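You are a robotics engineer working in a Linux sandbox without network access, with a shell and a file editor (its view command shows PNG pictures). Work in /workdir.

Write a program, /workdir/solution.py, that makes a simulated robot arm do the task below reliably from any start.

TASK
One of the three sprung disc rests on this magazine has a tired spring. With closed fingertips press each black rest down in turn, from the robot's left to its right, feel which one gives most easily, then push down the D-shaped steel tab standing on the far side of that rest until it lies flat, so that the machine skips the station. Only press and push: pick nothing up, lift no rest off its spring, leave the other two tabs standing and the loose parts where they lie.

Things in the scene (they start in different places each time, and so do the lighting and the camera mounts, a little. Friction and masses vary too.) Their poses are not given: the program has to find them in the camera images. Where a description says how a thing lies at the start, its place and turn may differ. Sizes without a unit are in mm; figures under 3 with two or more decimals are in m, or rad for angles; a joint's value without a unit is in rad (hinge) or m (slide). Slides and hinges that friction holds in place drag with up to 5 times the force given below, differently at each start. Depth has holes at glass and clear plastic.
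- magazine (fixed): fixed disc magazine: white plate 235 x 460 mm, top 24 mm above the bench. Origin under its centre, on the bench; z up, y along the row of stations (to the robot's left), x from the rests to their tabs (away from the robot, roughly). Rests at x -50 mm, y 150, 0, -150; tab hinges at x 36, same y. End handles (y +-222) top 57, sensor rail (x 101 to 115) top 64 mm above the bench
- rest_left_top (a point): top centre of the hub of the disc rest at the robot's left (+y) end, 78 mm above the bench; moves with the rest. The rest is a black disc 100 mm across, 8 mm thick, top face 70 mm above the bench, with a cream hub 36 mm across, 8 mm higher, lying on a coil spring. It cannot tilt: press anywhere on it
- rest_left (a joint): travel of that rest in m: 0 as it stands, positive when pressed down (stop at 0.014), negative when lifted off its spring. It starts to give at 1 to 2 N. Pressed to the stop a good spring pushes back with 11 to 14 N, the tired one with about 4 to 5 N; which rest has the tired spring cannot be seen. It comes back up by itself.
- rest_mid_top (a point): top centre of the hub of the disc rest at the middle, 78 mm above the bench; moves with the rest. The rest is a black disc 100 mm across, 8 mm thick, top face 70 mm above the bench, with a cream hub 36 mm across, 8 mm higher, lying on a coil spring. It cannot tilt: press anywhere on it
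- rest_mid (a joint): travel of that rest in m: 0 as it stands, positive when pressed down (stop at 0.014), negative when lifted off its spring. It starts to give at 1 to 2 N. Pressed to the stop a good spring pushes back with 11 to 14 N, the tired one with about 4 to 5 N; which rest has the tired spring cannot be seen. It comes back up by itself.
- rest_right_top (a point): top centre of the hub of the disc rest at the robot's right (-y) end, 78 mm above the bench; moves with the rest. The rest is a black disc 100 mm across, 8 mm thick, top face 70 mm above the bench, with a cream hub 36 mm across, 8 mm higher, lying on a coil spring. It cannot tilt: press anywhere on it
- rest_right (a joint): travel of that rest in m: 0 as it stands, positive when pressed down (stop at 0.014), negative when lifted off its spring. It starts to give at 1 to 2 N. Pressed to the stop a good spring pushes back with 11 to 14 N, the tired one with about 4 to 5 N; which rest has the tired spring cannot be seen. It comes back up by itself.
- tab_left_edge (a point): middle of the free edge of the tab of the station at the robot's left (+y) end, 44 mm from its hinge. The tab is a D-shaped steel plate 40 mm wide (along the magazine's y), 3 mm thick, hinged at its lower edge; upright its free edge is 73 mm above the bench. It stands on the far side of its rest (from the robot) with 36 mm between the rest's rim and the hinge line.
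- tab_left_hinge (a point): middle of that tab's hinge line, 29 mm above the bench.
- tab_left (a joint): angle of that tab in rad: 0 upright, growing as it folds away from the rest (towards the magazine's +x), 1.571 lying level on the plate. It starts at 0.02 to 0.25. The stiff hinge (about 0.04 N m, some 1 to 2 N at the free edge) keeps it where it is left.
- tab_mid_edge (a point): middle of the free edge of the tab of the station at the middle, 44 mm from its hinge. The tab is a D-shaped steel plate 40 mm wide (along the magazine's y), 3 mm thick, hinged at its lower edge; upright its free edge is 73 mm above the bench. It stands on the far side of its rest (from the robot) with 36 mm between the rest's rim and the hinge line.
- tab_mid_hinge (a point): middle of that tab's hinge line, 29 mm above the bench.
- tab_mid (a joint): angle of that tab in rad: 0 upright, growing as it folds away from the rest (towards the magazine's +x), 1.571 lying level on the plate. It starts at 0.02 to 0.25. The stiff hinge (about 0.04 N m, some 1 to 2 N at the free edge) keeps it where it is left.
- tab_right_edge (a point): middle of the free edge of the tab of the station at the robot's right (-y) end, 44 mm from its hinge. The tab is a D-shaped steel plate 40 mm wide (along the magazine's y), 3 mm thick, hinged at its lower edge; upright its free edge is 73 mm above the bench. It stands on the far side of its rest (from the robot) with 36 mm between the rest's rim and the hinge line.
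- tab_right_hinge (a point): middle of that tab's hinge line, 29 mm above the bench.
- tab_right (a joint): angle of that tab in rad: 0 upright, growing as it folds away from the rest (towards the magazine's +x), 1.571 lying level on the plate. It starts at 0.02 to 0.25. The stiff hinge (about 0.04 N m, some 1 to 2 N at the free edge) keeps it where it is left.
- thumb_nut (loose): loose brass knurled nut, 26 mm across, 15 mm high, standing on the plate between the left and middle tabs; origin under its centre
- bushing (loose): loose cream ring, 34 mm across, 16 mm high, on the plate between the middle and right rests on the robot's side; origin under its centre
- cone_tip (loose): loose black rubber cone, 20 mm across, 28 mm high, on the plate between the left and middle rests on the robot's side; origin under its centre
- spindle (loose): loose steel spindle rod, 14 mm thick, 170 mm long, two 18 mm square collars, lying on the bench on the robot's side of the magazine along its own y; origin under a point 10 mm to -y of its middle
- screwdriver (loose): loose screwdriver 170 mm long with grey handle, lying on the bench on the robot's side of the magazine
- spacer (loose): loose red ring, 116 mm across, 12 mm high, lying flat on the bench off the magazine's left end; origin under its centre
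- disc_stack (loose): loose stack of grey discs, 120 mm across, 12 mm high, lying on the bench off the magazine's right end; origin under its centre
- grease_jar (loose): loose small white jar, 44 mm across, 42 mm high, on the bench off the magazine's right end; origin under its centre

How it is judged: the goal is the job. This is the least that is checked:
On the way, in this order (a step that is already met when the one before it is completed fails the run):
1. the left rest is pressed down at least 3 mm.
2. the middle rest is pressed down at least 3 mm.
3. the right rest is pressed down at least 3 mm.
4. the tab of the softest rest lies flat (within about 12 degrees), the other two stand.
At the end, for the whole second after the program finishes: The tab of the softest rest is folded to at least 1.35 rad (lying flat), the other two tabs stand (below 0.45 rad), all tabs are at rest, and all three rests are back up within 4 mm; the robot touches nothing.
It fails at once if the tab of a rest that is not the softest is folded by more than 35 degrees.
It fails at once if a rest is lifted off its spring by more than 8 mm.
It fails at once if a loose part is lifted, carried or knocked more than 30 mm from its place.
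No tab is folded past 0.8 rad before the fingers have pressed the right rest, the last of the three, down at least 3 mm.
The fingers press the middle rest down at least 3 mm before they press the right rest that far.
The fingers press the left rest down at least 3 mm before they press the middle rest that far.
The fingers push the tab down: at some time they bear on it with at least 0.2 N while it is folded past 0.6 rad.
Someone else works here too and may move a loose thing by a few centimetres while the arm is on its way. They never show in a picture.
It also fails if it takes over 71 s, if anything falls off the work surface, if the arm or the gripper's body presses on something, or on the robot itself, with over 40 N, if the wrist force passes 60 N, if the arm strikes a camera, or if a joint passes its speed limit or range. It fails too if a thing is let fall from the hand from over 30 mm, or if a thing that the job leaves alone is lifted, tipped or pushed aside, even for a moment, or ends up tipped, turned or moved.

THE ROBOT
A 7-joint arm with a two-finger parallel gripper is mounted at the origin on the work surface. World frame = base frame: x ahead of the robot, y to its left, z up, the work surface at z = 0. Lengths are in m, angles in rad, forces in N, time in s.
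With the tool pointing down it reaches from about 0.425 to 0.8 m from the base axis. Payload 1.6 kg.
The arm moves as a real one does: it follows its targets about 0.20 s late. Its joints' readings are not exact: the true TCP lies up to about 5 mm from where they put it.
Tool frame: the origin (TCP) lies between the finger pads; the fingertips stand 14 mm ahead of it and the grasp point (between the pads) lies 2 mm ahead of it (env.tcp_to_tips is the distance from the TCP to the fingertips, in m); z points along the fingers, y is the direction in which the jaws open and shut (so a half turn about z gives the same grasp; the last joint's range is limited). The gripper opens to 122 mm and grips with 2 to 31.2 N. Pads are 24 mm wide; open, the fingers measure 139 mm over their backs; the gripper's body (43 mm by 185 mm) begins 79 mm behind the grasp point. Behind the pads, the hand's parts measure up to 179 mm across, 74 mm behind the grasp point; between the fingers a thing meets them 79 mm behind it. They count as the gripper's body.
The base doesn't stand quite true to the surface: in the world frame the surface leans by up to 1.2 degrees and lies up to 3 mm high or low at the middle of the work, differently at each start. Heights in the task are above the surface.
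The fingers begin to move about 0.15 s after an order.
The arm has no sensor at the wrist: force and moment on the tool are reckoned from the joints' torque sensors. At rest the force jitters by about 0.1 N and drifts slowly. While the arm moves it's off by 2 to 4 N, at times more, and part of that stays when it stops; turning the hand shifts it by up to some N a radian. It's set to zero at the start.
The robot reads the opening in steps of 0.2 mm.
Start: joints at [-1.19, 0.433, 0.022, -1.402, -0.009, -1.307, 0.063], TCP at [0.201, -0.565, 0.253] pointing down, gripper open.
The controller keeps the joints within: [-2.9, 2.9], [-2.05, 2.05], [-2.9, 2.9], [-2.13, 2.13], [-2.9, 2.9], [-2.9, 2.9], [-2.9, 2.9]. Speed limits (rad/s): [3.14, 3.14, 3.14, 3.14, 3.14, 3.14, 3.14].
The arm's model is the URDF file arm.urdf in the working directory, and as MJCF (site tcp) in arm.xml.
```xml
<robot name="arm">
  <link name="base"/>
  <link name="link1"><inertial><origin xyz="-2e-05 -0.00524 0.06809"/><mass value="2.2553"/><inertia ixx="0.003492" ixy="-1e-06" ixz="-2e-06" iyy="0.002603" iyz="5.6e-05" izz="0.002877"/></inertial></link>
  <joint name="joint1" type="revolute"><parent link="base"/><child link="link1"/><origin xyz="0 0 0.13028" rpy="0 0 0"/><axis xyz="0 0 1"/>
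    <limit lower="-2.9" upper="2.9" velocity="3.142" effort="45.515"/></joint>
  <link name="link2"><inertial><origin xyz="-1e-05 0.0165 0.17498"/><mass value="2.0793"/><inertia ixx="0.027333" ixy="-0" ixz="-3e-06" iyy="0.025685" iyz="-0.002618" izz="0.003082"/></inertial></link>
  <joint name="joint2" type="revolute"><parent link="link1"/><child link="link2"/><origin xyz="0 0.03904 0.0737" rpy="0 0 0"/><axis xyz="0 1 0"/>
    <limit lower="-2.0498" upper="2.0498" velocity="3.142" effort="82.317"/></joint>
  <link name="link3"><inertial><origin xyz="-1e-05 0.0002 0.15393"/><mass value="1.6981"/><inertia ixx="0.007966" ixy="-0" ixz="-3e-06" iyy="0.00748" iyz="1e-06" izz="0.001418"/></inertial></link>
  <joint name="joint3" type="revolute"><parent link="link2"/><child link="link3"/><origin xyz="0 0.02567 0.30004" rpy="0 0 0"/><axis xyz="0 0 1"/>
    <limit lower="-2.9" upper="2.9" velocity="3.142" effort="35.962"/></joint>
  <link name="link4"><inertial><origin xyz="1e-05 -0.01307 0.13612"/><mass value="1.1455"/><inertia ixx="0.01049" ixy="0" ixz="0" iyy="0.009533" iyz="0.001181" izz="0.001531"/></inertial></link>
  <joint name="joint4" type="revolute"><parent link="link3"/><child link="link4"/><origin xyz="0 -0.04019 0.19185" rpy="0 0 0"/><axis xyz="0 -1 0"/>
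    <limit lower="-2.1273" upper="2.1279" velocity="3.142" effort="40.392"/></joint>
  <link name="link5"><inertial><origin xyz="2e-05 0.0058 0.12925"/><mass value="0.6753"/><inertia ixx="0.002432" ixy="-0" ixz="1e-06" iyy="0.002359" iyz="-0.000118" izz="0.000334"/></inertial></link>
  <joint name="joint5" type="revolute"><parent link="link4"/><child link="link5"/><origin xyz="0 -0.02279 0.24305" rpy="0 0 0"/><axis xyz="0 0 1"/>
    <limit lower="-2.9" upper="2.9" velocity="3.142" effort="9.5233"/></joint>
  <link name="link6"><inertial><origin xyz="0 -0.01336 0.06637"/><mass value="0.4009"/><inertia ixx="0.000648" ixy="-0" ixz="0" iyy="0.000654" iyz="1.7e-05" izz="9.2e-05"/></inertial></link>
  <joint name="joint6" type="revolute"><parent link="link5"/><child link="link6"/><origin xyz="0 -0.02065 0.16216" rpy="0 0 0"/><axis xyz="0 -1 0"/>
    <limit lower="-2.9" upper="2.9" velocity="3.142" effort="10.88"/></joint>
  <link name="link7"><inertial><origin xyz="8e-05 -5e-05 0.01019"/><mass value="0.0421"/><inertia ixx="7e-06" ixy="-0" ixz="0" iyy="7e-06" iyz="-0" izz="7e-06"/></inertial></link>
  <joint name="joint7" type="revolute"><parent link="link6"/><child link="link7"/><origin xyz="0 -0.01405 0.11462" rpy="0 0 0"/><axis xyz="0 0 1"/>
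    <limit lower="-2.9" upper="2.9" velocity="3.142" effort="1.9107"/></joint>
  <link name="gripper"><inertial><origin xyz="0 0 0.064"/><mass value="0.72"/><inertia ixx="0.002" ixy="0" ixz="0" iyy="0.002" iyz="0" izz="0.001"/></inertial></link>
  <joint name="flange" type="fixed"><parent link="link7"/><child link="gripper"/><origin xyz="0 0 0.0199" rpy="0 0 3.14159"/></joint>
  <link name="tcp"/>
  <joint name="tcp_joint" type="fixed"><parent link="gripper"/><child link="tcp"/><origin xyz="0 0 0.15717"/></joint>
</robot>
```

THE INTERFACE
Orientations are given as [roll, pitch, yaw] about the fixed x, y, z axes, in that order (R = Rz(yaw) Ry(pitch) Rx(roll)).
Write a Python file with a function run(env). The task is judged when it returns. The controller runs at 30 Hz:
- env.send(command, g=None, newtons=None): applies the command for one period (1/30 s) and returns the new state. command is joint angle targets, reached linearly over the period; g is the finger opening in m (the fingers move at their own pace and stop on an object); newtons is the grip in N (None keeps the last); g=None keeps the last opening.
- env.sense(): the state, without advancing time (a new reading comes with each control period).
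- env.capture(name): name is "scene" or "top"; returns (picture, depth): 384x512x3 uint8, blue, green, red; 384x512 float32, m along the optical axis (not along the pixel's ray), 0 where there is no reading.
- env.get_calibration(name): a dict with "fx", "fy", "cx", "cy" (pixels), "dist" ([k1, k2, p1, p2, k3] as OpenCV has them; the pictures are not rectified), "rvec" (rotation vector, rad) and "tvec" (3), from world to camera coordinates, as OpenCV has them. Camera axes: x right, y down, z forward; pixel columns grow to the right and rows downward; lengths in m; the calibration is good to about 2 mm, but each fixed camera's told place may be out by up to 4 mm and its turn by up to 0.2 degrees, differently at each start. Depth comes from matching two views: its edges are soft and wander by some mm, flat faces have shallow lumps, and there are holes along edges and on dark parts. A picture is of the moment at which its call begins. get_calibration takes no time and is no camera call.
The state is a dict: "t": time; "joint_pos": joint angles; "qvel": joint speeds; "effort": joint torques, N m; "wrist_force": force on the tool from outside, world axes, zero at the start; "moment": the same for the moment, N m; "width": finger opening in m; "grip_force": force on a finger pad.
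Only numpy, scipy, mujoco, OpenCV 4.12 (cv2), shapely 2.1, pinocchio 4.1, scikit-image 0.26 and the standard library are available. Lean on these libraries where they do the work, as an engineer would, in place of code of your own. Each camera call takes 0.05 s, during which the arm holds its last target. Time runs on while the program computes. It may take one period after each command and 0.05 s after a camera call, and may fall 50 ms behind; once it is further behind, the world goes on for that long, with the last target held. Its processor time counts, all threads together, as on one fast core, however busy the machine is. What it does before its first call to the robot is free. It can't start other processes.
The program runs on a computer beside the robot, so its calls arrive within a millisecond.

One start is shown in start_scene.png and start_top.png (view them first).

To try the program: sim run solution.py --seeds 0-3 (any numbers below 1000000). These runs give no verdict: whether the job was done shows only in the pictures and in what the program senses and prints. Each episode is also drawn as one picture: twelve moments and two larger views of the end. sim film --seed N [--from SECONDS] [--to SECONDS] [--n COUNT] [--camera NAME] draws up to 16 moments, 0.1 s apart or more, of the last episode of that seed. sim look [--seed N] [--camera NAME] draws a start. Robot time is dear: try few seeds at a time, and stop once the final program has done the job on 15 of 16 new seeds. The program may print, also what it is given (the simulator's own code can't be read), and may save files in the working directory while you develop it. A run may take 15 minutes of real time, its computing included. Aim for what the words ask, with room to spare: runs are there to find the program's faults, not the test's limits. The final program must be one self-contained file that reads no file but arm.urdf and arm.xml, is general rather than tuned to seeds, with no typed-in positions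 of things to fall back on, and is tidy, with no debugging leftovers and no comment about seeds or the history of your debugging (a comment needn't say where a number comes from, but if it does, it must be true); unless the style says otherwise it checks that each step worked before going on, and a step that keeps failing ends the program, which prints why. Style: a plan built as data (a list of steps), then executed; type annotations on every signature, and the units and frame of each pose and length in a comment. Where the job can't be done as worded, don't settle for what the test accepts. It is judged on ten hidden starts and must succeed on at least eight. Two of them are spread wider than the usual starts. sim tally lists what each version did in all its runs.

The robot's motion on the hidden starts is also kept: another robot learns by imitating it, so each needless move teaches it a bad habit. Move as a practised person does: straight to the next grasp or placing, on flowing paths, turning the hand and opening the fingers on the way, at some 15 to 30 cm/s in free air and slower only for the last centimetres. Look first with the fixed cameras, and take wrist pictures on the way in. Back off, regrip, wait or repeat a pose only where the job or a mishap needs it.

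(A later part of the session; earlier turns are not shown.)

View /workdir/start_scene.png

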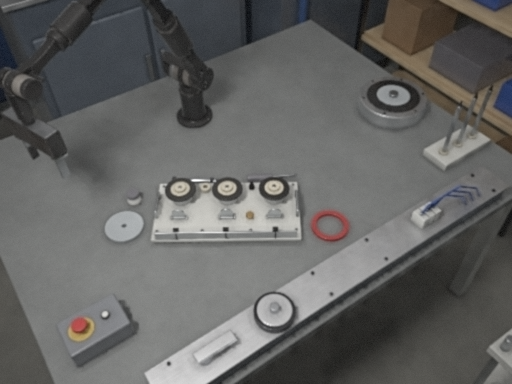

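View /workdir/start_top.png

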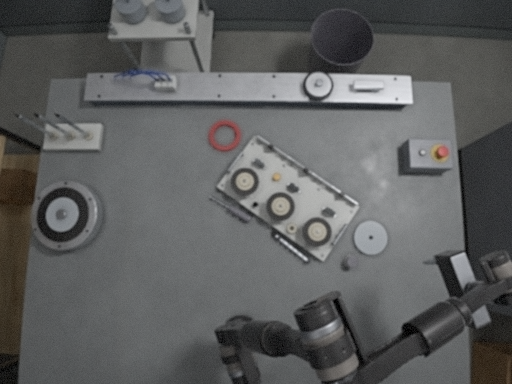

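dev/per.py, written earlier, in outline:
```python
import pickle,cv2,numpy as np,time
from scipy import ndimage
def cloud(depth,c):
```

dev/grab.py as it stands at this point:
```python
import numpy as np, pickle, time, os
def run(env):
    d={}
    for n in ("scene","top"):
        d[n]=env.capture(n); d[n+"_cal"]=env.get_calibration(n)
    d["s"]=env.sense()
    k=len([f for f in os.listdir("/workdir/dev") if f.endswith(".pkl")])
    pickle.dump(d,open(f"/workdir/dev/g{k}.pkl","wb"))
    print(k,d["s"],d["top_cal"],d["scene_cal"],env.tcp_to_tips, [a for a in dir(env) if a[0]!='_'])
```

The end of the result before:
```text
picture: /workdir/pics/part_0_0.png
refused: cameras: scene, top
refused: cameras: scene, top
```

```bash
cd /workdir; cat > dev/a.py <<'E'
import sys;sys.path.insert(0,'dev')
import pickle,numpy as np,cv2
from per import *
np.set_printoptions(suppress=True,linewidth=150,precision=1)
L,caps,R,o=pickle.load(open('dev/log1.pkl','rb'))
for l in L[(L[:,1]>10.6)&(L[:,1]<13.6)][::2]:print(round(l[1],2),l[2:5]*1e3,l[5:8]*1e3,l[8:11],round(l[11]*1e3,1))
print(L[::60,12:19].round(2))
out=[]
for (im,z),c in caps:
    P=(cloud(z,c)-o)@R
    g=np.full((1000,1040,3),255,'u1')
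    for y0,col in((.15,(0,0,255)),(0,(0,160,0)),(-.15,(255,0,0))):
        m=(abs(P[:,1]-y0)<.014)&(abs(P[:,0])<.13)
        for x,zz in P[m][:,[0,2]]:cv2.circle(g,(int((x+.13)*4000),int(980-zz*4000)),2,col,-1)
    out.append(np.vstack([g,cv2.resize(im[160:280,160:368],None,fx=5,fy=5,interpolation=cv2.INTER_CUBIC)]))
cv2.imwrite('dev/z.png',np.hstack(out))
E
python3 dev/a.py
```

View /workdir/dev/z.png

```text
10.61 [ 7.3 -0.3 84.9] [ -4.8 -30.3 104.3] [ 4.5 -0.6  0.4] 0.5
10.68 [ 8.5  0.  81.4] [ -0.2 -18.7  99.2] [ 3.1 -1.  -0.2] 0.5
10.74 [10.3  0.  79.4] [  3.2 -11.4  93.4] [ 2.8 -0.3 -0. ] 0.5
10.81 [12.1  0.  77.4] [ 5.6 -7.  88.2] [ 3.  -0.9  0.8] 0.5
10.88 [13.9  0.  75.4] [ 8.  -4.6 84.3] [ 2.  -0.8  0.3] 0.5
10.94 [15.6  0.  73.4] [10.2 -3.2 81.1] [ 2.6 -0.7 -1. ] 0.5
11.01 [17.4  0.  71.4] [12.2 -2.3 78.4] [ 3.4 -0.6 -1. ] 0.5
11.08 [19.2  0.  69.4] [14.  -1.7 75.9] [ 2.2 -1.2 -0.7] 0.5
11.14 [20.9  0.  67.4] [15.9 -1.2 73.6] [ 2.  -1.7  0.3] 0.5
11.21 [22.7  0.  65.4] [17.7 -0.8 71.4] [ 2.4 -1.  -0.5] 0.5
11.28 [24.  0. 64.] [19.4 -0.4 69.3] [ 1.3 -2.  -0.7] 0.5
11.34 [24.  0. 64.] [21.1 -0.1 67.2] [ 1.4 -0.9 -0.8] 0.5
11.41 [24.  0. 64.] [22.3  0.1 65.7] [ 2.2 -0.7 -0.3] 0.5
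11.48 [24.  0. 64.] [23.   0.3 64.8] [ 2.5 -0.6 -0.9] 0.5
11.54 [24.  0. 64.] [23.4  0.4 64.4] [ 2.6 -0.3 -0.2] 0.5
11.61 [24.  0. 64.] [23.7  0.4 64.2] [ 2.3 -0.3 -0.1] 0.5
11.72 [24.7  0.  64. ] [23.8  0.5 64.1] [ 2.6 -0.3 -0. ] 0.5
11.79 [27.7  0.  63.8] [23.9  0.5 64.1] [ 2.7 -0.2 -0.3] 0.5
11.86 [31.   0.  63.2] [24.3  0.6 64.1] [ 2.7 -0.3 -0.5] 0.5
11.92 [34.2  0.  62.3] [25.1  0.7 63.9] [ 3.2  0.1 -0.2] 0.5
11.99 [37.3  0.  61.1] [27.7  1.1 63.4] [ 4.  -0.2 -0.6] 0.5
12.06 [40.3  0.  59.7] [27.9  1.1 62.8] [-2.2 -0.7  3.2] 0.5
12.12 [43.2  0.  58. ] [31.   1.1 61.8] [-1.7 -0.4  4.6] 0.5
12.19 [45.9  0.  56. ] [35.4  1.  61.1] [-1.4 -0.2  3.4] 0.5
12.26 [48.4  0.  53.9] [39.4  1.  59.8] [-2.8  0.2  4.7] 0.5
12.32 [50.8  0.  51.5] [43.2  0.9 58.2] [-2.1  1.   5. ] 0.5
12.39 [52.9  0.  49. ] [46.5  0.9 56.3] [-1.1 -0.6  5.1] 0.5
12.46 [54.8  0.  46.2] [49.5  0.9 54.1] [0.1 0.2 4.5] 0.5
12.52 [56.3  0.  43.3] [52.1  0.8 51.7] [1.3 0.7 4.9] 0.5
12.59 [57.4  0.  40.1] [54.4  0.8 49.1] [1.3 1.5 5.3] 0.5
12.66 [58.   0.  36.9] [56.4  0.8 46.4] [2.3 0.8 5.3] 0.5
12.72 [58.   0.  35.4] [58.   0.8 43.5] [2.3 0.8 5.5] 0.5
12.79 [58.   0.  34.4] [59.3  0.8 40.7] [3.3 1.6 4.9] 0.5
12.86 [58.   0.  33.4] [60.1  0.8 38.4] [ 3.6 -0.   5.6] 0.5
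12.92 [58.   0.  32.4] [60.5  0.8 36.9] [ 3.8 -0.7  5.4] 0.5
12.99 [58.   0.  31.4] [60.8  0.8 35.8] [ 3.9 -1.   5.5] 0.5
13.06 [58.   0.  30.4] [61.   0.8 34.8] [ 4.4 -0.5  5.7] 0.5
13.12 [58.   0.  29.4] [61.2  0.8 33.9] [ 3.6 -0.3  5.9] 0.5
13.19 [58.   0.  28.4] [61.4  0.8 32.8] [ 3.6 -0.1  6. ] 0.5
13.26 [58.   0.  27.4] [61.5  0.8 31.5] [ 4.  -0.7  4.8] 0.5
13.32 [58.  0. 27.] [61.5  0.8 30.6] [ 4.2 -1.2  5.6] 0.5
13.39 [58.  0. 27.] [61.5  0.8 30.1] [ 4.1 -0.3  8. ] 0.5
13.46 [58.  0. 27.] [61.6  0.8 30.1] [ 2.8 -0.1  9.4] 0.5
13.52 [58.  0. 27.] [61.6  0.8 30. ] [ 2.5 -0.1 10.3] 0.5
13.59 [58.  0. 27.] [61.6  0.8 30. ] [ 2.4 -0.1 10.3] 0.5
[[-1.2  0.4  0.  -1.4 -0.  -1.3  0.1]
 [-0.2  0.3  0.2 -1.9 -0.  -1.   2. ]
 [-0.1  0.5  0.2 -1.8 -0.1 -0.9  2.2]
 [-0.3  0.4  0.2 -1.9 -0.1 -0.8  1.9]
 [-0.5  0.4  0.1 -1.9 -0.  -0.8  1.6]
 [-0.4  0.4  0.2 -1.8 -0.1 -0.9  1.8]
 [-0.3  0.6  0.2 -1.7 -0.1 -0.9  1.9]
 [-0.3  0.5  0.2 -1.6 -0.1 -1.1  1.9]]
```

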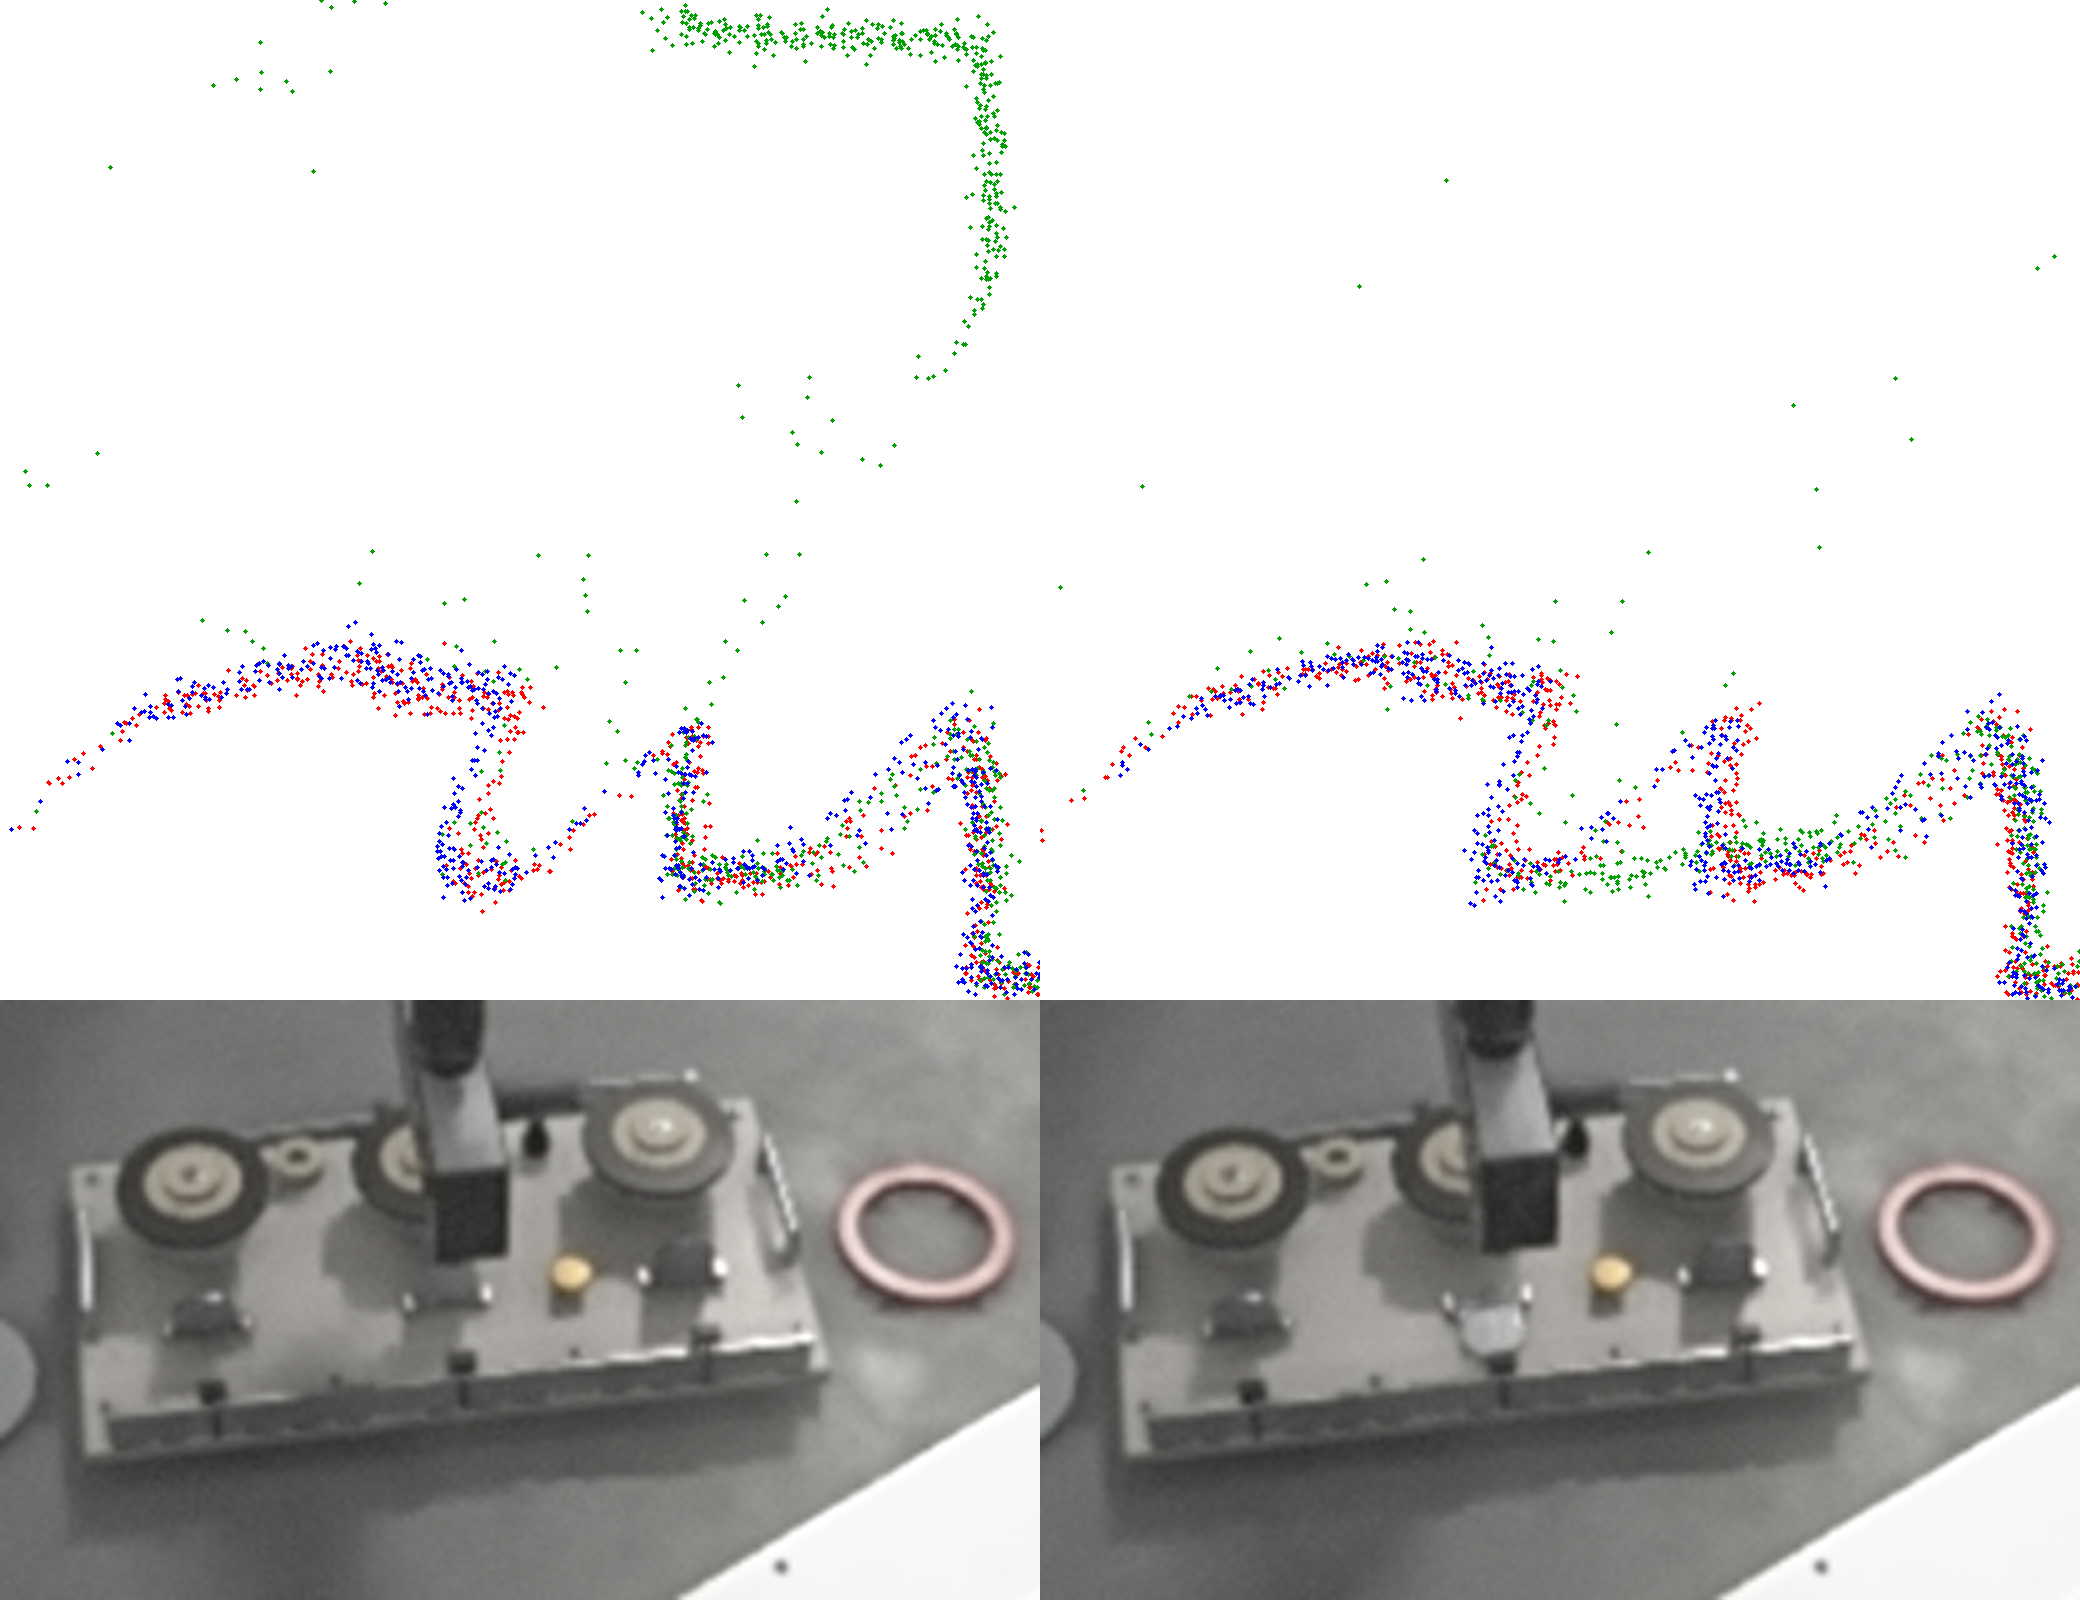

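```bash
cd /workdir; cat > solution.py <<'E'
"""Feel which of the magazine's three disc rests has the tired spring and fold its tab flat.

Lengths are in m, angles in rad, forces in N and times in s. Two frames are used:
  world:    the robot's base frame.
  magazine: origin on the bench under the plate's centre, x from the rests to their tabs,
            y along the row of stations to the robot's left, z up from the bench.
"Tip" means the point midway between the ends of the closed fingers.
"""
from __future__ import annotations

import itertools
from dataclasses import dataclass, field
from functools import partial
from typing import Any, Callable

import cv2
import mujoco
import numpy as np
from scipy.interpolate import BPoly
from scipy.spatial.transform import Rotation
from skimage.feature import peak_local_max

Array = np.ndarray

# The magazine (m, magazine frame).
STATION_Y = {"left": 0.150, "middle": 0.0, "right": -0.150}
REST_X = -0.050
REST_RADIUS = 0.050
CREAM_RADIUS = 0.034        # the pale circle inside a rest's black rim
DISC_Z = 0.070
HUB_Z = 0.078
REST_TRAVEL = 0.014
HINGE_X = 0.036
HINGE_Z = 0.029
TAB_HALF_THICKNESS = 0.0015
FLAT_TAB_Z = HINGE_Z + TAB_HALF_THICKNESS
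UP = np.array([0.0, 0.0, 1.0])

# The robot.
PERIOD = 1 / 30                 # s
SETTLE_PERIODS = 10             # the arm has caught up with its target after this many
FINGER_THICKNESS = 0.0085       # m, along the jaws' direction
CLOSED_WIDTH = 0.003            # m, widest opening that counts as closed
JOINT_MARGIN = 0.05             # rad kept from each joint limit
LEAST_ELBOW_BEND = 0.3          # rad kept from the stretched arm
CAMERA_WEIGHTS = {"top": 0.6, "scene": 0.4}

# Motion.
TRAVEL_SPEED = 0.28             # m/s
LIFT_SPEED = 0.10               # m/s, too slow to throw a rest off its spring
FOLD_SPEED = 0.06               # m/s
TOUCH_SPEED = 0.028             # m/s
ACCELERATION = 0.9              # m/s^2
APPROACH_HEIGHT = 0.014         # m above a hub, where the slow descent begins
PUSH_RADIUS = 0.033             # m from the hinge, where the fingers bear on a tab

# Feeling.
PRESS_FORCE = 10.0              # N, well beyond what takes the tired rest to its stop
JAM_FORCE = 25.0                # N
LEAST_RESISTANCE = 1.0          # N, any less and no spring was felt
LEAST_CONTRAST = 2.0            # N between the softest rest and the next
ATTEMPTS = 3


class StepFailed(Exception):
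    """A step did not have the effect it should have."""


@dataclass(frozen=True)
class Frame:
    """Pose of the magazine frame in the world frame."""
    axes: Array     # 3x3, the magazine's x, y and z as columns
    origin: Array   # m

    def to_world(self, points: Array) -> Array:
        return points @ self.axes.T + self.origin

    def to_local(self, points: Array) -> Array:
        return (points - self.origin) @ self.axes


# ---------------------------------------------------------------- seeing

class View:
    """One picture from a fixed camera, with its depth as points (m, world frame)."""

    def __init__(self, env: Any, name: str) -> None:
        picture, depth = env.capture(name)
        cal = env.get_calibration(name)
        self.grey = cv2.cvtColor(picture, cv2.COLOR_BGR2GRAY).astype(np.float32)
        self.matrix = np.array([[cal["fx"], 0, cal["cx"]], [0, cal["fy"], cal["cy"]], [0, 0, 1]])
        self.dist, self.rvec, self.tvec = (np.asarray(cal[k], float) for k in ("dist", "rvec", "tvec"))
        rows, cols = np.nonzero(depth > 0)
        pixels = np.c_[cols, rows].astype(np.float32)[:, None]
        rays = cv2.undistortPoints(pixels, self.matrix, self.dist)[:, 0]
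        in_camera = np.c_[rays, np.ones(len(rays))] * depth[rows, cols][:, None]
        self.points = (in_camera - self.tvec) @ cv2.Rodrigues(self.rvec)[0]
        self.bench = fit_bench(self.points)

    def above_bench(self, xy: Array, height: float) -> Array:
        """World points (m) at world xy (m), `height` m above the bench as this camera sees it."""
        return np.c_[xy, xy @ self.bench[:2] + self.bench[2] + height]


def fit_bench(points: Array) -> Array:
    """(a, b, c) of the bench plane z = a x + b y + c, from points (m, world frame)."""
    in_reach = (points[:, 0] > 0.15) & (np.hypot(points[:, 0], points[:, 1]) < 0.9)
    low = points[in_reach & (np.abs(points[:, 2]) < 0.03)][::5]
    design = np.c_[low[:, :2], np.ones(len(low))]
    on_plane = np.ones(len(low), bool)
    for tolerance in (0.015, 0.008, 0.005, 0.005):
        plane = np.linalg.lstsq(design[on_plane], low[on_plane, 2], rcond=None)[0]
        on_plane = np.abs(design @ plane - low[:, 2]) < tolerance
    return plane


def kernel_radii(half_size: int, cell: float) -> Array:
    """Distance (m) of each cell of a square kernel from its centre; `cell` is in m."""
    return np.hypot(*np.mgrid[-half_size:half_size + 1, -half_size:half_size + 1]) * cell


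def find_rests(view: View) -> Array | None:
    """World xy (m) of the left, middle and right rest: three discs in a row at the rests' height."""
    cell, corner = 0.005, np.array([0.0, -1.0])  # m; the grid covers the world ahead of the robot
    heights = view.points[:, 2] - view.above_bench(view.points[:, :2], 0.0)[:, 2]
    xy = view.points[np.abs(heights - (DISC_Z + HUB_Z) / 2) < 0.013, :2]
    counts = np.histogram2d(*xy.T, bins=(200, 400), range=[[corner[0], 1.0], [corner[1], 1.0]])[0]
    radii = kernel_radii(14, cell)
    disc = radii < REST_RADIUS - 0.003
    gap = (radii > REST_RADIUS + 0.006) & (radii < REST_RADIUS + 0.020)
    score = cv2.filter2D((counts > 0).astype(np.float32), -1, disc / disc.sum() - gap / gap.sum())
    peaks = corner + cell * (peak_local_max(score, min_distance=10, threshold_abs=0.55, num_peaks=10) + 0.5)
    centres = [xy[np.linalg.norm(xy - peak, axis=1) < REST_RADIUS + 0.010].mean(axis=0) for peak in peaks]

    best, least_error = None, 0.015  # m
    for triple in itertools.permutations(centres, 3):
        found = np.array(triple)
        along = (found[0] - found[2]) / np.linalg.norm(found[0] - found[2])
        row = found.mean(axis=0) + np.outer(list(STATION_Y.values()), along)
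        error = np.linalg.norm(row - found, axis=1).max()
        tabs_face_away = row[1] @ [along[1], -along[0]] > 0
        if tabs_face_away and error < least_error:
            best, least_error = row, error
    return best


def cream_centre_offset(view: View, guess: Array) -> Array:
    """World xy offset (m) from `guess` (m, world xy) to the centre of that rest's cream circle."""
    cell, kernel_half, search = 0.001, 44, 20  # m, cells, cells
    half = kernel_half + search
    xy = guess + cell * np.mgrid[-half:half + 1, -half:half + 1].reshape(2, -1).T
    pixels = cv2.projectPoints(view.above_bench(xy, DISC_Z), view.rvec, view.tvec, view.matrix, view.dist)[0]
    lookup = pixels.reshape(2 * half + 1, 2 * half + 1, 2).astype(np.float32)
    patch = cv2.remap(view.grey, lookup, None, cv2.INTER_LINEAR)
    inside = CREAM_RADIUS - kernel_radii(kernel_half, cell)
    band = np.abs(inside) < 0.010
    edge = np.clip(inside / 0.004, -1, 1)
    score = cv2.matchTemplate(patch, ((edge - edge[band].mean()) * band).astype(np.float32), cv2.TM_CCORR)
    return cell * (np.array(np.unravel_index(score.argmax(), score.shape)) - search)


def locate_magazine(env: Any) -> Frame:
    """Find the rests by depth, then centre them by colour and average over both cameras."""
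    views = [View(env, name) for name in CAMERA_WEIGHTS]
    rests = next((row for row in map(find_rests, views) if row is not None), None)
    if rests is None:
        raise StepFailed("neither camera shows three rests in a row")
    middles = []
    for view in views:
        # The median drops a rest whose rim is washed out by glare.
        offset = np.median([cream_centre_offset(view, rest) for rest in rests], axis=0)
        middles.append(view.above_bench(rests[1:2] + offset, DISC_Z)[0])
    weights = list(CAMERA_WEIGHTS.values())
    slope = np.average([view.bench[:2] for view in views], axis=0, weights=weights)
    along = rests[0] - rests[2]
    y, z = np.r_[along, along @ slope], np.r_[-slope, 1.0]
    axes = np.c_[np.cross(y, z), y, z]
    axes /= np.linalg.norm(axes, axis=0)
    return Frame(axes, np.average(middles, axis=0, weights=weights) - axes @ [REST_X, 0.0, DISC_Z])


def tab_stands(view: View, magazine: Frame, station: str) -> bool:
    """Whether the depth picture shows something rising from the hinge of the station's tab."""
    x, y, z = magazine.to_local(view.points).T
    near = (np.abs(x - HINGE_X - 0.010) < 0.018) & (np.abs(y - STATION_Y[station]) < 0.014) & (z < HUB_Z)
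    if near.sum() < 10:
        raise StepFailed(f"the {station} tab is hidden from the camera")
    return bool(np.percentile(z[near], 85) > FLAT_TAB_Z + 0.014)


# ---------------------------------------------------------------- moving

@dataclass(frozen=True)
class Leg:
    """A piece of the tip's path, which begins where the piece before it ends."""
    points: Array           # m, magazine frame
    speed: float            # m/s
    guarded: bool = False   # whether the motion may end here on touch


@dataclass
class Trace:
    """What was sensed in each period of a motion."""
    heights: list[float] = field(default_factory=list)  # m, the tip's z in the magazine frame
    forces: list[Array] = field(default_factory=list)   # N, on the tool, magazine axes
    stopped: bool = False                               # whether it ended on touch


def curve(*controls: Array) -> Array:
    """Points along a Bezier curve, its start left out (m, in the frame of the control points)."""
    return BPoly(np.array(controls)[:, None], [0, 1])(np.linspace(0, 1, 61)[1:])


def schedule(start: Array, legs: list[Leg]) -> tuple[Array, Array]:
    """Tip targets (m, magazine frame) for each period of one unbroken motion, and which are guarded."""
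    points = np.vstack([start, *(leg.points for leg in legs)])
    sizes = [len(leg.points) for leg in legs]
    limits = np.repeat([leg.speed for leg in legs], sizes)
    guarded = np.repeat([leg.guarded for leg in legs], sizes)
    lengths = np.maximum(np.linalg.norm(np.diff(points, axis=0), axis=1), 1e-9)
    speeds = np.r_[0.0, np.minimum(limits[:-1], limits[1:]), 0.0]
    for i, length in enumerate(lengths):
        speeds[i + 1] = min(speeds[i + 1], np.sqrt(speeds[i] ** 2 + 2 * ACCELERATION * length))
    for i, length in reversed(list(enumerate(lengths))):
        speeds[i] = min(speeds[i], np.sqrt(speeds[i + 1] ** 2 + 2 * ACCELERATION * length))
    times = np.r_[0.0, np.cumsum(2 * lengths / (speeds[:-1] + speeds[1:]))]
    ticks = PERIOD * np.arange(1, np.ceil(times[-1] / PERIOD) + 1 + SETTLE_PERIODS)
    targets = np.column_stack([np.interp(ticks, times, column) for column in points.T])
    return targets, np.interp(ticks, times[1:], guarded) > 0.5


class Arm:
    """Leads the closed fingers along paths and records what they feel."""

    def __init__(self, env: Any) -> None:
        self.env = env
        self.model = mujoco.MjModel.from_xml_path("arm.xml")
        self.data = mujoco.MjData(self.model)
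        self.site = self.model.site("tcp").id
        self.lower, self.upper = (self.model.jnt_range + [JOINT_MARGIN, -JOINT_MARGIN]).T
        self.upper[3] = -LEAST_ELBOW_BEND
        self.joints = np.array(env.sense()["joint_pos"])    # rad, the last target
        self.tip, self.axes = self.forward(self.joints)     # the last target: m and 3x3, world frame

    def forward(self, joints: Array) -> tuple[Array, Array]:
        """The tip (m) and the tool's axes (3x3) in the world frame, for joint angles in rad."""
        self.data.qpos[:] = joints
        mujoco.mj_kinematics(self.model, self.data)
        axes = self.data.site_xmat[self.site].reshape(3, 3).copy()
        return self.data.site_xpos[self.site] + self.env.tcp_to_tips * axes[:, 2], axes

    def inverse(self, tip: Array, axes: Array) -> Array:
        """Joint angles (rad) near the last target for a tip (m) and tool axes in the world frame.

        Position outweighs orientation, so at the edge of its reach the hand leans.
        """
        weights = np.array([1.0, 1.0, 1.0, 0.05, 0.05, 0.05])
        joints, jacobian = self.joints.copy(), np.zeros((6, self.model.nv))
        for _ in range(4):
            at, facing = self.forward(joints)
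            mujoco.mj_comPos(self.model, self.data)
            mujoco.mj_jac(self.model, self.data, jacobian[:3], jacobian[3:], at, self.model.site_bodyid[self.site])
            error = weights * np.r_[tip - at, Rotation.from_matrix(axes @ facing.T).as_rotvec()]
            free = np.ones(self.model.nv, bool)
            for _ in range(2):
                usable = weights[:, None] * jacobian * free
                change = usable.T @ np.linalg.solve(usable @ usable.T + 1e-4 * np.eye(6), error)
                free &= ~((joints <= self.lower) & (change < 0) | (joints >= self.upper) & (change > 0))
            joints = np.clip(joints + change, self.lower, self.upper)
        return joints

    def follow(self, frame: Frame, legs: list[Leg], axes: Array,
               stop: Callable[[Trace], bool] | None = None) -> Trace:
        """Run through `legs`, turning to the tool `axes` (3x3, world frame) and closing on the way."""
        targets, guarded = schedule(frame.to_local(self.tip), legs)
        first_axes, turn = self.axes, Rotation.from_matrix(axes @ self.axes.T).as_rotvec()
        turn_periods = 0.85 * max(np.count_nonzero(~guarded), 1)
        trace = Trace()
        for i, target in enumerate(targets):
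            share = min((i + 1) / turn_periods, 1.0)
            self.axes = Rotation.from_rotvec(turn * share ** 2 * (3 - 2 * share)).as_matrix() @ first_axes
            self.tip = frame.to_world(target)
            self.joints = self.inverse(self.tip, self.axes)
            state = self.env.send(self.joints, g=0.0)
            trace.heights.append(frame.to_local(self.forward(state["joint_pos"])[0])[2])
            trace.forces.append(np.asarray(state["wrist_force"]) @ frame.axes)
            if guarded[i] and stop is not None and stop(trace):
                trace.stopped = True
                break
        return trace


def azimuth(point: Array) -> float:
    """Bearing (rad) about the base axis of a point (m, world frame)."""
    return float(np.arctan2(point[1], point[0]))


def hand_axes(arm: Arm, magazine: Frame) -> Array:
    """Tool axes (3x3, world frame): fingers down and jaws along the magazine's x.

    That way the closed fingers are at their thinnest in the gap between a rest and its tab.
    Of the two ways round, take the shorter turn unless the last joint would near its limit.
    """
    down = -magazine.axes[:, 2]
    bearings = np.array([azimuth(magazine.to_world(hub(station))) for station in STATION_Y])
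    options = []
    for jaws in (magazine.axes[:, 0], -magazine.axes[:, 0]):
        axes = np.c_[np.cross(jaws, down), jaws, down]
        turn = Rotation.from_matrix(axes @ arm.axes.T).as_rotvec()[2]
        last_joint = arm.joints[-1] + bearings - azimuth(arm.tip) - turn
        options.append((np.abs(last_joint).max() > arm.upper[-1] - 0.25, abs(turn), axes.tolist()))
    return np.array(min(options)[-1])


def hub(station: str) -> Array:
    """Top centre of the station's hub (m, magazine frame)."""
    return np.array([REST_X, STATION_Y[station], HUB_Z])


# ---------------------------------------------------------------- feeling

def loads(trace: Trace) -> tuple[Array, Array]:
    """For the descent in `trace`: heights above its end (m) and upward loads on the fingers (N).

    The force reading is biased while the arm moves, so its zero is taken from the same
    descent, just higher than any rest can reach.
    """
    apex = int(np.argmax(trace.heights))
    above = np.array(trace.heights[apex:]) - trace.heights[-1]
    upward = np.array(trace.forces[apex:])[:, 2]
    in_air = upward[above > REST_TRAVEL + 0.002][-10:]
    return above, upward - np.median(in_air if len(in_air) else upward)


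def pressed_home(trace: Trace) -> bool:
    """Whether the load has reached the pressing force for two periods running."""
    return bool(loads(trace)[1][-2:].min() > PRESS_FORCE)


def resistance(trace: Trace) -> float:
    """Mean load (N) over the last millimetres of a press, short of where a stop may take it."""
    above, load = loads(trace)
    on_spring = load[(above > 0.0015) & (above < 0.0065)]
    return float(on_spring.mean()) if len(on_spring) else 0.0


def fold_ended(trace: Trace, flat_height: float) -> bool:
    """Whether the fingers bear on something at `flat_height` (m, magazine z), or are jammed."""
    force = trace.forces[-1]
    seated = trace.heights[-1] < flat_height + 0.002 and force[2] > PRESS_FORCE
    return bool(seated or np.linalg.norm(force) > JAM_FORCE)


# ---------------------------------------------------------------- the steps

@dataclass
class Job:
    """The robot and what has been learnt so far."""
    env: Any
    arm: Arm
    magazine: Frame | None = None
    hand: Array | None = None                                       # 3x3 tool axes, world frame
    resistances: dict[str, float] = field(default_factory=dict)     # N
    bottoms: dict[str, float] = field(default_factory=dict)         # m, magazine z where each press ended
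    tired: str | None = None

    def tip(self) -> Array:
        """The tip's last target (m, magazine frame)."""
        return self.magazine.to_local(self.arm.tip)

    def move(self, legs: list[Leg], stop: Callable[[Trace], bool] | None = None) -> Trace:
        return self.arm.follow(self.magazine, legs, self.hand, stop)


def travel(job: Job, goal: Array, backwards: Array) -> list[Leg]:
    """Legs through free air to `goal` (m, magazine frame), coming in from the direction `backwards`."""
    start = job.tip()
    if start[2] > HUB_Z + 0.10:
        # From high up, swing round the base so as not to cut inside the arm's reach.
        ends = np.array([job.arm.tip, job.magazine.to_world(goal)])
        radius = np.hypot(ends[:, 0], ends[:, 1]).mean()
        bearing = np.mean([azimuth(end) for end in ends])
        via = np.array([radius * np.cos(bearing), radius * np.sin(bearing), ends[0, 2]])
        return [Leg(curve(start, job.magazine.to_local(via), goal + 0.08 * backwards, goal), TRAVEL_SPEED)]
    clear = start + UP * max(goal[2] - start[2], 0.001)
    arch = np.clip(0.2 * np.linalg.norm(goal - clear), 0.015, 0.035)
    return [Leg(curve(start, clear), LIFT_SPEED),
            Leg(curve(clear, clear + arch * UP, goal + arch * backwards, goal), TRAVEL_SPEED)]


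def withdraw(job: Job) -> None:
    """Lift the fingers off and draw them back over the rests, out of the scene camera's way."""
    start = job.tip()
    end = np.array([REST_X + REST_RADIUS, start[1], HUB_Z + 0.065])  # m, magazine frame
    if start[2] < end[2] - 0.020:
        clear = start + 0.015 * UP
        job.move([Leg(curve(start, clear), LIFT_SPEED),
                  Leg(curve(clear, np.r_[start[:2], end[2] - 0.020], end), TRAVEL_SPEED)])


def look(job: Job) -> None:
    job.magazine = locate_magazine(job.env)
    job.hand = hand_axes(job.arm, job.magazine)


def press(job: Job, station: str) -> None:
    """Press the station's rest on its hub, and note how hard it pushed back."""
    above = hub(station) + APPROACH_HEIGHT * UP
    deepest = hub(station) - (REST_TRAVEL + 0.018) * UP  # allows for height error and the arm's give
    descent = Leg(curve(above, deepest), TOUCH_SPEED, guarded=True)
    trace = job.move([*travel(job, above, UP), descent], pressed_home)
    if not trace.stopped:
        raise StepFailed("the fingers met nothing firm")
    if job.env.sense()["width"] > CLOSED_WIDTH:
        raise StepFailed("the fingers are not closed")
    felt = resistance(trace)
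    if felt < LEAST_RESISTANCE:
        raise StepFailed("what the fingers met did not give like a spring")
    job.resistances[station], job.bottoms[station] = felt, trace.heights[-1]
    print(f"the {station} rest pushes back with {felt:.1f} N")


def choose(job: Job) -> None:
    softest, second, _ = sorted(job.resistances, key=job.resistances.get)
    if job.resistances[second] - job.resistances[softest] < LEAST_CONTRAST:
        raise StepFailed(f"the {softest} and {second} rests feel too much alike")
    job.tired = softest
    print(f"the {softest} rest has the tired spring")


def fold(job: Job) -> None:
    """Slant into the gap behind the tired rest, then follow its tab round the hinge until flat."""
    # The tired rest was pressed to its stop, which gives this station's height by touch.
    shift = np.array([0.0, STATION_Y[job.tired], job.bottoms[job.tired] - (HUB_Z - REST_TRAVEL)])
    flat_height = FLAT_TAB_Z + shift[2]

    # Tip positions (m, magazine frame) that keep the leading fingertip's edge on the tab's face.
    angles = np.linspace(0.25, 1.35, 40)
    sin, cos = np.sin(angles), np.cos(angles)
    arc = shift + np.c_[HINGE_X + PUSH_RADIUS * sin - TAB_HALF_THICKNESS * cos - FINGER_THICKNESS,
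                        np.zeros(len(angles)),
                        HINGE_Z + PUSH_RADIUS * cos + TAB_HALF_THICKNESS * sin]
    seat = np.r_[arc[-1, :2], flat_height - 0.007]

    # The slant passes midway between the rest's rim and the tab's upright edge.
    gap = shift + [(REST_X + REST_RADIUS + HINGE_X) / 2, 0.0, DISC_Z + 0.0015]
    backwards = np.array([-1.0, 0.0, 1.0]) / np.sqrt(2)
    entry = gap + 0.022 * backwards
    legs = [*travel(job, entry, backwards),
            Leg(curve(entry, gap - 0.010 * backwards, arc[0]), FOLD_SPEED, guarded=True),
            Leg(arc[1:], FOLD_SPEED, guarded=True),
            Leg(curve(arc[-1], seat), TOUCH_SPEED, guarded=True)]
    trace = job.move(legs, partial(fold_ended, flat_height=flat_height))
    withdraw(job)

    short = trace.heights[-1] - flat_height
    if short > 0.003:
        raise StepFailed(f"the fingers were stopped {1000 * short:.0f} mm above where the tab lies flat")
    view = View(job.env, "scene")
    standing = [station for station in STATION_Y if tab_stands(view, job.magazine, station)]
    if job.tired in standing:
        raise StepFailed("the camera shows the tab still standing")
    print(f"the {job.tired} tab lies flat; tabs seen standing: {', '.join(standing) or 'none'}")


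@dataclass(frozen=True)
class Step:
    name: str
    action: Callable[[Job], None]
    before_retry: tuple[Step, ...] = ()


def make_plan() -> list[Step]:
    presses = tuple(Step(f"press the {station} rest", partial(press, station=station)) for station in STATION_Y)
    return [Step("find the magazine", look),
            *presses,
            Step("tell which rest is softest", choose, before_retry=presses),
            Step("fold its tab", fold)]


def execute(job: Job, step: Step) -> bool:
    """Carry out a step, trying again if its check fails; tell whether it worked."""
    for attempt in range(1, ATTEMPTS + 1):
        try:
            step.action(job)
            return True
        except StepFailed as reason:
            print(f"{step.name}: attempt {attempt} of {ATTEMPTS} failed: {reason}")
        if attempt < ATTEMPTS and not all(execute(job, other) for other in step.before_retry):
            break
    return False


def run(env: Any) -> None:
    job = Job(env, Arm(env))
    for step in make_plan():
        if not execute(job, step):
            print(f"giving up: could not {step.name}")
            if job.magazine is not None:
                withdraw(job)
            return
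E
cat > dev/off.py <<'E'
import sys;sys.path.insert(0,'.')
import pickle,numpy as np,time,solution as S
np.set_printoptions(suppress=True,precision=3,linewidth=160)
class Env:
    tcp_to_tips=.014
    def __init__(s,d=None):s.d=d;s.q=np.array([-1.19,0.433,0.022,-1.402,-0.009,-1.307,0.063]);s.Q=[]
    def capture(s,n):return s.d[n]
    def get_calibration(s,n):return s.d[n+'_cal']
    def sense(s):return dict(joint_pos=s.q,wrist_force=np.zeros(3),width=0)
    def send(s,q,g=None):s.q=q;s.Q.append(q);s.err.append(np.r_[np.linalg.norm(s.arm.forward(q)[0]-s.arm.tip),np.arccos(-s.arm.forward(q)[1][2,2])]);return s.sense()
for k in range(12):
    e=Env(pickle.load(open(f'dev/g{k}.pkl','rb')));t=time.time();F=S.locate_magazine(e);t=time.time()-t
    v=S.View(e,'scene');r=S.find_rests(v)
    print(k,F.origin,F.axes[:,0],round(t,2),[S.tab_stands(v,F,s) for s in S.STATION_Y],None if r is None else r[1]-F.to_world(S.hub('middle'))[:2])
for cx in(.44,.5,.6,.7):
 for cy in(-.2,0,.2):
  for yaw in(-.75,-.2,.35):
    e=Env();e.err=[];j=S.Job(e,S.Arm(e));e.arm=j.arm
    j.magazine=S.Frame(S.Rotation.from_rotvec([0,0,yaw]).as_matrix(),np.array([cx,cy,0]));j.hand=S.hand_axes(j.arm,j.magazine)
    for s in S.STATION_Y:
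        try:S.press(j,s)
        except S.StepFailed:pass
    for s in('left','right'):
        j.tired=s;j.bottoms[s]=.064
        try:S.fold(j)
        except TypeError:pass
    Q=np.array(e.Q);E=np.max(e.err,0);rr=[np.hypot(*j.magazine.to_world(S.hub(s)+[x,0,0])[:2]) for s in S.STATION_Y for x in(0,.11)]
    print(cx,cy,yaw,'r %.2f %.2f'%(min(rr),max(rr)),'err mm %.1f tilt %.1f'%(E[0]*1e3,np.degrees(E[1])),'v %.2f'%(abs(np.diff(Q,axis=0)).max()*30),'q7',Q[100:,6].min().round(2),Q[100:,6].max().round(2),'q3,5',abs(Q[:,[2,4]]).max(0))
E
python3 dev/off.py
```

```text
0 [ 0.527 -0.122  0.005] [ 0.901 -0.433 -0.007] 0.1 [True, True, True] [ 0.006 -0.003]
1 [ 0.632 -0.1    0.006] [1.    0.014 0.019] 0.08 [True, True, True] [ 0.008 -0.002]
2 [ 0.624 -0.054  0.004] [0.99  0.143 0.005] 0.08 [True, True, True] [ 0.002 -0.001]
3 [0.537 0.116 0.001] [ 0.998 -0.058 -0.012] 0.08 [True, True, True] [ 0.003 -0.005]
4 [ 0.628 -0.001 -0.006] [ 0.968 -0.249 -0.015] 0.07 [True, True, True] [ 0.006 -0.005]
5 [0.508 0.109 0.003] [0.988 0.156 0.002] 0.08 [True, True, True] [ 0.005 -0.006]
6 [ 0.603  0.013 -0.001] [ 0.991  0.135 -0.007] 0.08 [False, True, True] [ 0.008 -0.004]
7 [0.542 0.015 0.003] [ 0.881 -0.474  0.002] 0.08 [True, True, True] [ 0.006 -0.003]
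8 [ 0.549 -0.046  0.003] [ 0.998 -0.064 -0.013] 0.08 [True, True, True] [ 0.004 -0.005]
9 [ 0.617  0.039 -0.003] [ 0.999  0.04  -0.012] 0.08 [True, True, True] [-0.    -0.002]
10 [ 0.633 -0.025  0.001] [ 0.984 -0.176 -0.016] 0.08 [True, True, True] [ 0.008 -0.002]
11 [ 0.565 -0.051 -0.003] [ 0.895 -0.445  0.008] 0.08 [True, True, True] [ 0.004 -0.008]
0.44 -0.2 -0.75 r 0.41 0.60 err mm 0.0 tilt nan v 1.29 q7 1.39 2.32 q3,5 [0.466 0.29 ]
0.44 -0.2 -0.2 r 0.42 0.59 err mm 0.0 tilt nan v 1.36 q7 0.91 1.7 q3,5 [0.313 0.198]
0.44 -0.2 0.35 r 0.35 0.63 err mm 0.3 tilt nan v 3.13 q7 -0.29 0.09 q3,5 [1.692 1.354]
0.44 0 -0.75 r 0.31 0.59 err mm 1.6 tilt nan v 4.13 q7 -2.28 -0.12 q3,5 [1.681 1.409]
0.44 0 -0.2 r 0.39 0.55 err mm 0.0 tilt nan v 1.64 q7 0.98 2.36 q3,5 [0.888 0.613]
0.44 0 0.35 r 0.36 0.56 err mm 0.0 tilt nan v 2.22 q7 0.19 1.1 q3,5 [1.367 1.028]
0.44 0.2 -0.75 r 0.33 0.64 err mm 1.1 tilt nan v 4.54 q7 -1.8 0.23 q3,5 [1.688 1.349]
0.44 0.2 -0.2 r 0.37 0.63 err mm 0.0 tilt nan v 2.29 q7 1.12 2.83 q3,5 [1.275 0.995]
0.44 0.2 0.35 r 0.43 0.57 err mm 0.0 tilt nan v 1.03 q7 1.31 2.36 q3,5 [0.755 0.28 ]
0.5 -0.2 -0.75 r 0.45 0.66 err mm 0.0 tilt nan v 1.24 q7 1.68 2.3 q3,5 [0.088 0.049]
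0.5 -0.2 -0.2 r 0.48 0.64 err mm 0.0 tilt nan v 0.94 q7 1.21 1.86 q3,5 [0.205 0.146]
0.5 -0.2 0.35 r 0.41 0.69 err mm 0.0 tilt nan v 2.26 q7 0.44 1.0 q3,5 [0.47  0.292]
0.5 0 -0.75 r 0.37 0.65 err mm 0.0 tilt nan v 2.82 q7 -1.84 -0.16 q3,5 [1.218 0.912]
0.5 0 -0.2 r 0.44 0.60 err mm 0.0 tilt nan v 0.91 q7 1.56 2.35 q3,5 [0.368 0.205]
0.5 0 0.35 r 0.42 0.62 err mm 0.0 tilt nan v 1.36 q7 0.8 1.58 q3,5 [0.436 0.209]
0.5 0.2 -0.75 r 0.38 0.70 err mm 0.1 tilt nan v 4.19 q7 -1.2 0.16 q3,5 [0.961 0.625]
0.5 0.2 -0.2 r 0.43 0.68 err mm 0.0 tilt nan v 1.55 q7 1.82 2.72 q3,5 [0.461 0.297]
0.5 0.2 0.35 r 0.49 0.62 err mm 0.0 tilt nan v 0.74 q7 1.59 2.3 q3,5 [0.638 0.424]
0.6 -0.2 -0.75 r 0.54 0.76 err mm 0.0 tilt nan v 1.14 q7 1.78 2.29 q3,5 [0.076 0.05 ]
0.6 -0.2 -0.2 r 0.58 0.72 err mm 0.0 tilt nan v 0.88 q7 1.3 1.84 q3,5 [0.174 0.138]
0.6 -0.2 0.35 r 0.51 0.78 err mm 0.0 tilt nan v 0.66 q7 0.86 1.37 q3,5 [0.288 0.239]
0.6 0 -0.75 r 0.47 0.75 err mm 0.0 tilt nan v 1.07 q7 2.12 2.64 q3,5 [0.132 0.109]
0.6 0 -0.2 r 0.54 0.70 err mm 0.0 tilt nan v 0.86 q7 1.66 2.24 q3,5 [0.283 0.221]
0.6 0 0.35 r 0.52 0.72 err mm 0.0 tilt nan v 0.65 q7 1.19 1.77 q3,5 [0.412 0.29 ]
0.6 0.2 -0.75 r 0.48 0.79 err mm 0.0 tilt nan v 1.05 q7 -0.39 0.03 q3,5 [0.707 0.537]
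0.6 0.2 -0.2 r 0.52 0.77 err mm 0.0 tilt nan v 0.82 q7 2.03 2.56 q3,5 [0.375 0.305]
0.6 0.2 0.35 r 0.58 0.71 err mm 0.0 tilt nan v 0.64 q7 1.56 2.12 q3,5 [0.511 0.383]
0.7 -0.2 -0.75 r 0.63 0.86 err mm 0.0 tilt nan v 1.05 q7 1.86 2.3 q3,5 [0.094 0.085]
0.7 -0.2 -0.2 r 0.68 0.81 err mm 0.0 tilt nan v 0.82 q7 1.38 1.82 q3,5 [0.176 0.151]
0.7 -0.2 0.35 r 0.61 0.87 err mm 0.0 tilt nan v 0.87 q7 0.91 1.35 q3,5 [0.351 0.32 ]
0.7 0 -0.75 r 0.57 0.85 err mm 0.0 tilt nan v 1.12 q7 2.14 2.59 q3,5 [0.145 0.129]
0.7 0 -0.2 r 0.64 0.80 err mm 0.0 tilt nan v 0.80 q7 1.69 2.16 q3,5 [0.256 0.218]
0.7 0 0.35 r 0.61 0.82 err mm 0.0 tilt nan v 0.57 q7 1.2 1.68 q3,5 [0.371 0.318]
0.7 0.2 -0.75 r 0.57 0.89 err mm 0.1 tilt nan v 1.85 q7 -0.38 -0.06 q3,5 [1.027 0.931]
0.7 0.2 -0.2 r 0.62 0.86 err mm 0.0 tilt nan v 0.90 q7 1.99 2.43 q3,5 [0.356 0.318]
0.7 0.2 0.35 r 0.68 0.81 err mm 0.0 tilt nan v 0.63 q7 1.51 1.98 q3,5 [0.444 0.37 ]
/workdir/dev/off.py:10: RuntimeWarning: invalid value encountered in arccos
  def send(s,q,g=None):s.q=q;s.Q.append(q);s.err.append(np.r_[np.linalg.norm(s.arm.forward(q)[0]-s.arm.tip),np.arccos(-s.arm.forward(q)[1][2,2])]);return s.sense()
```

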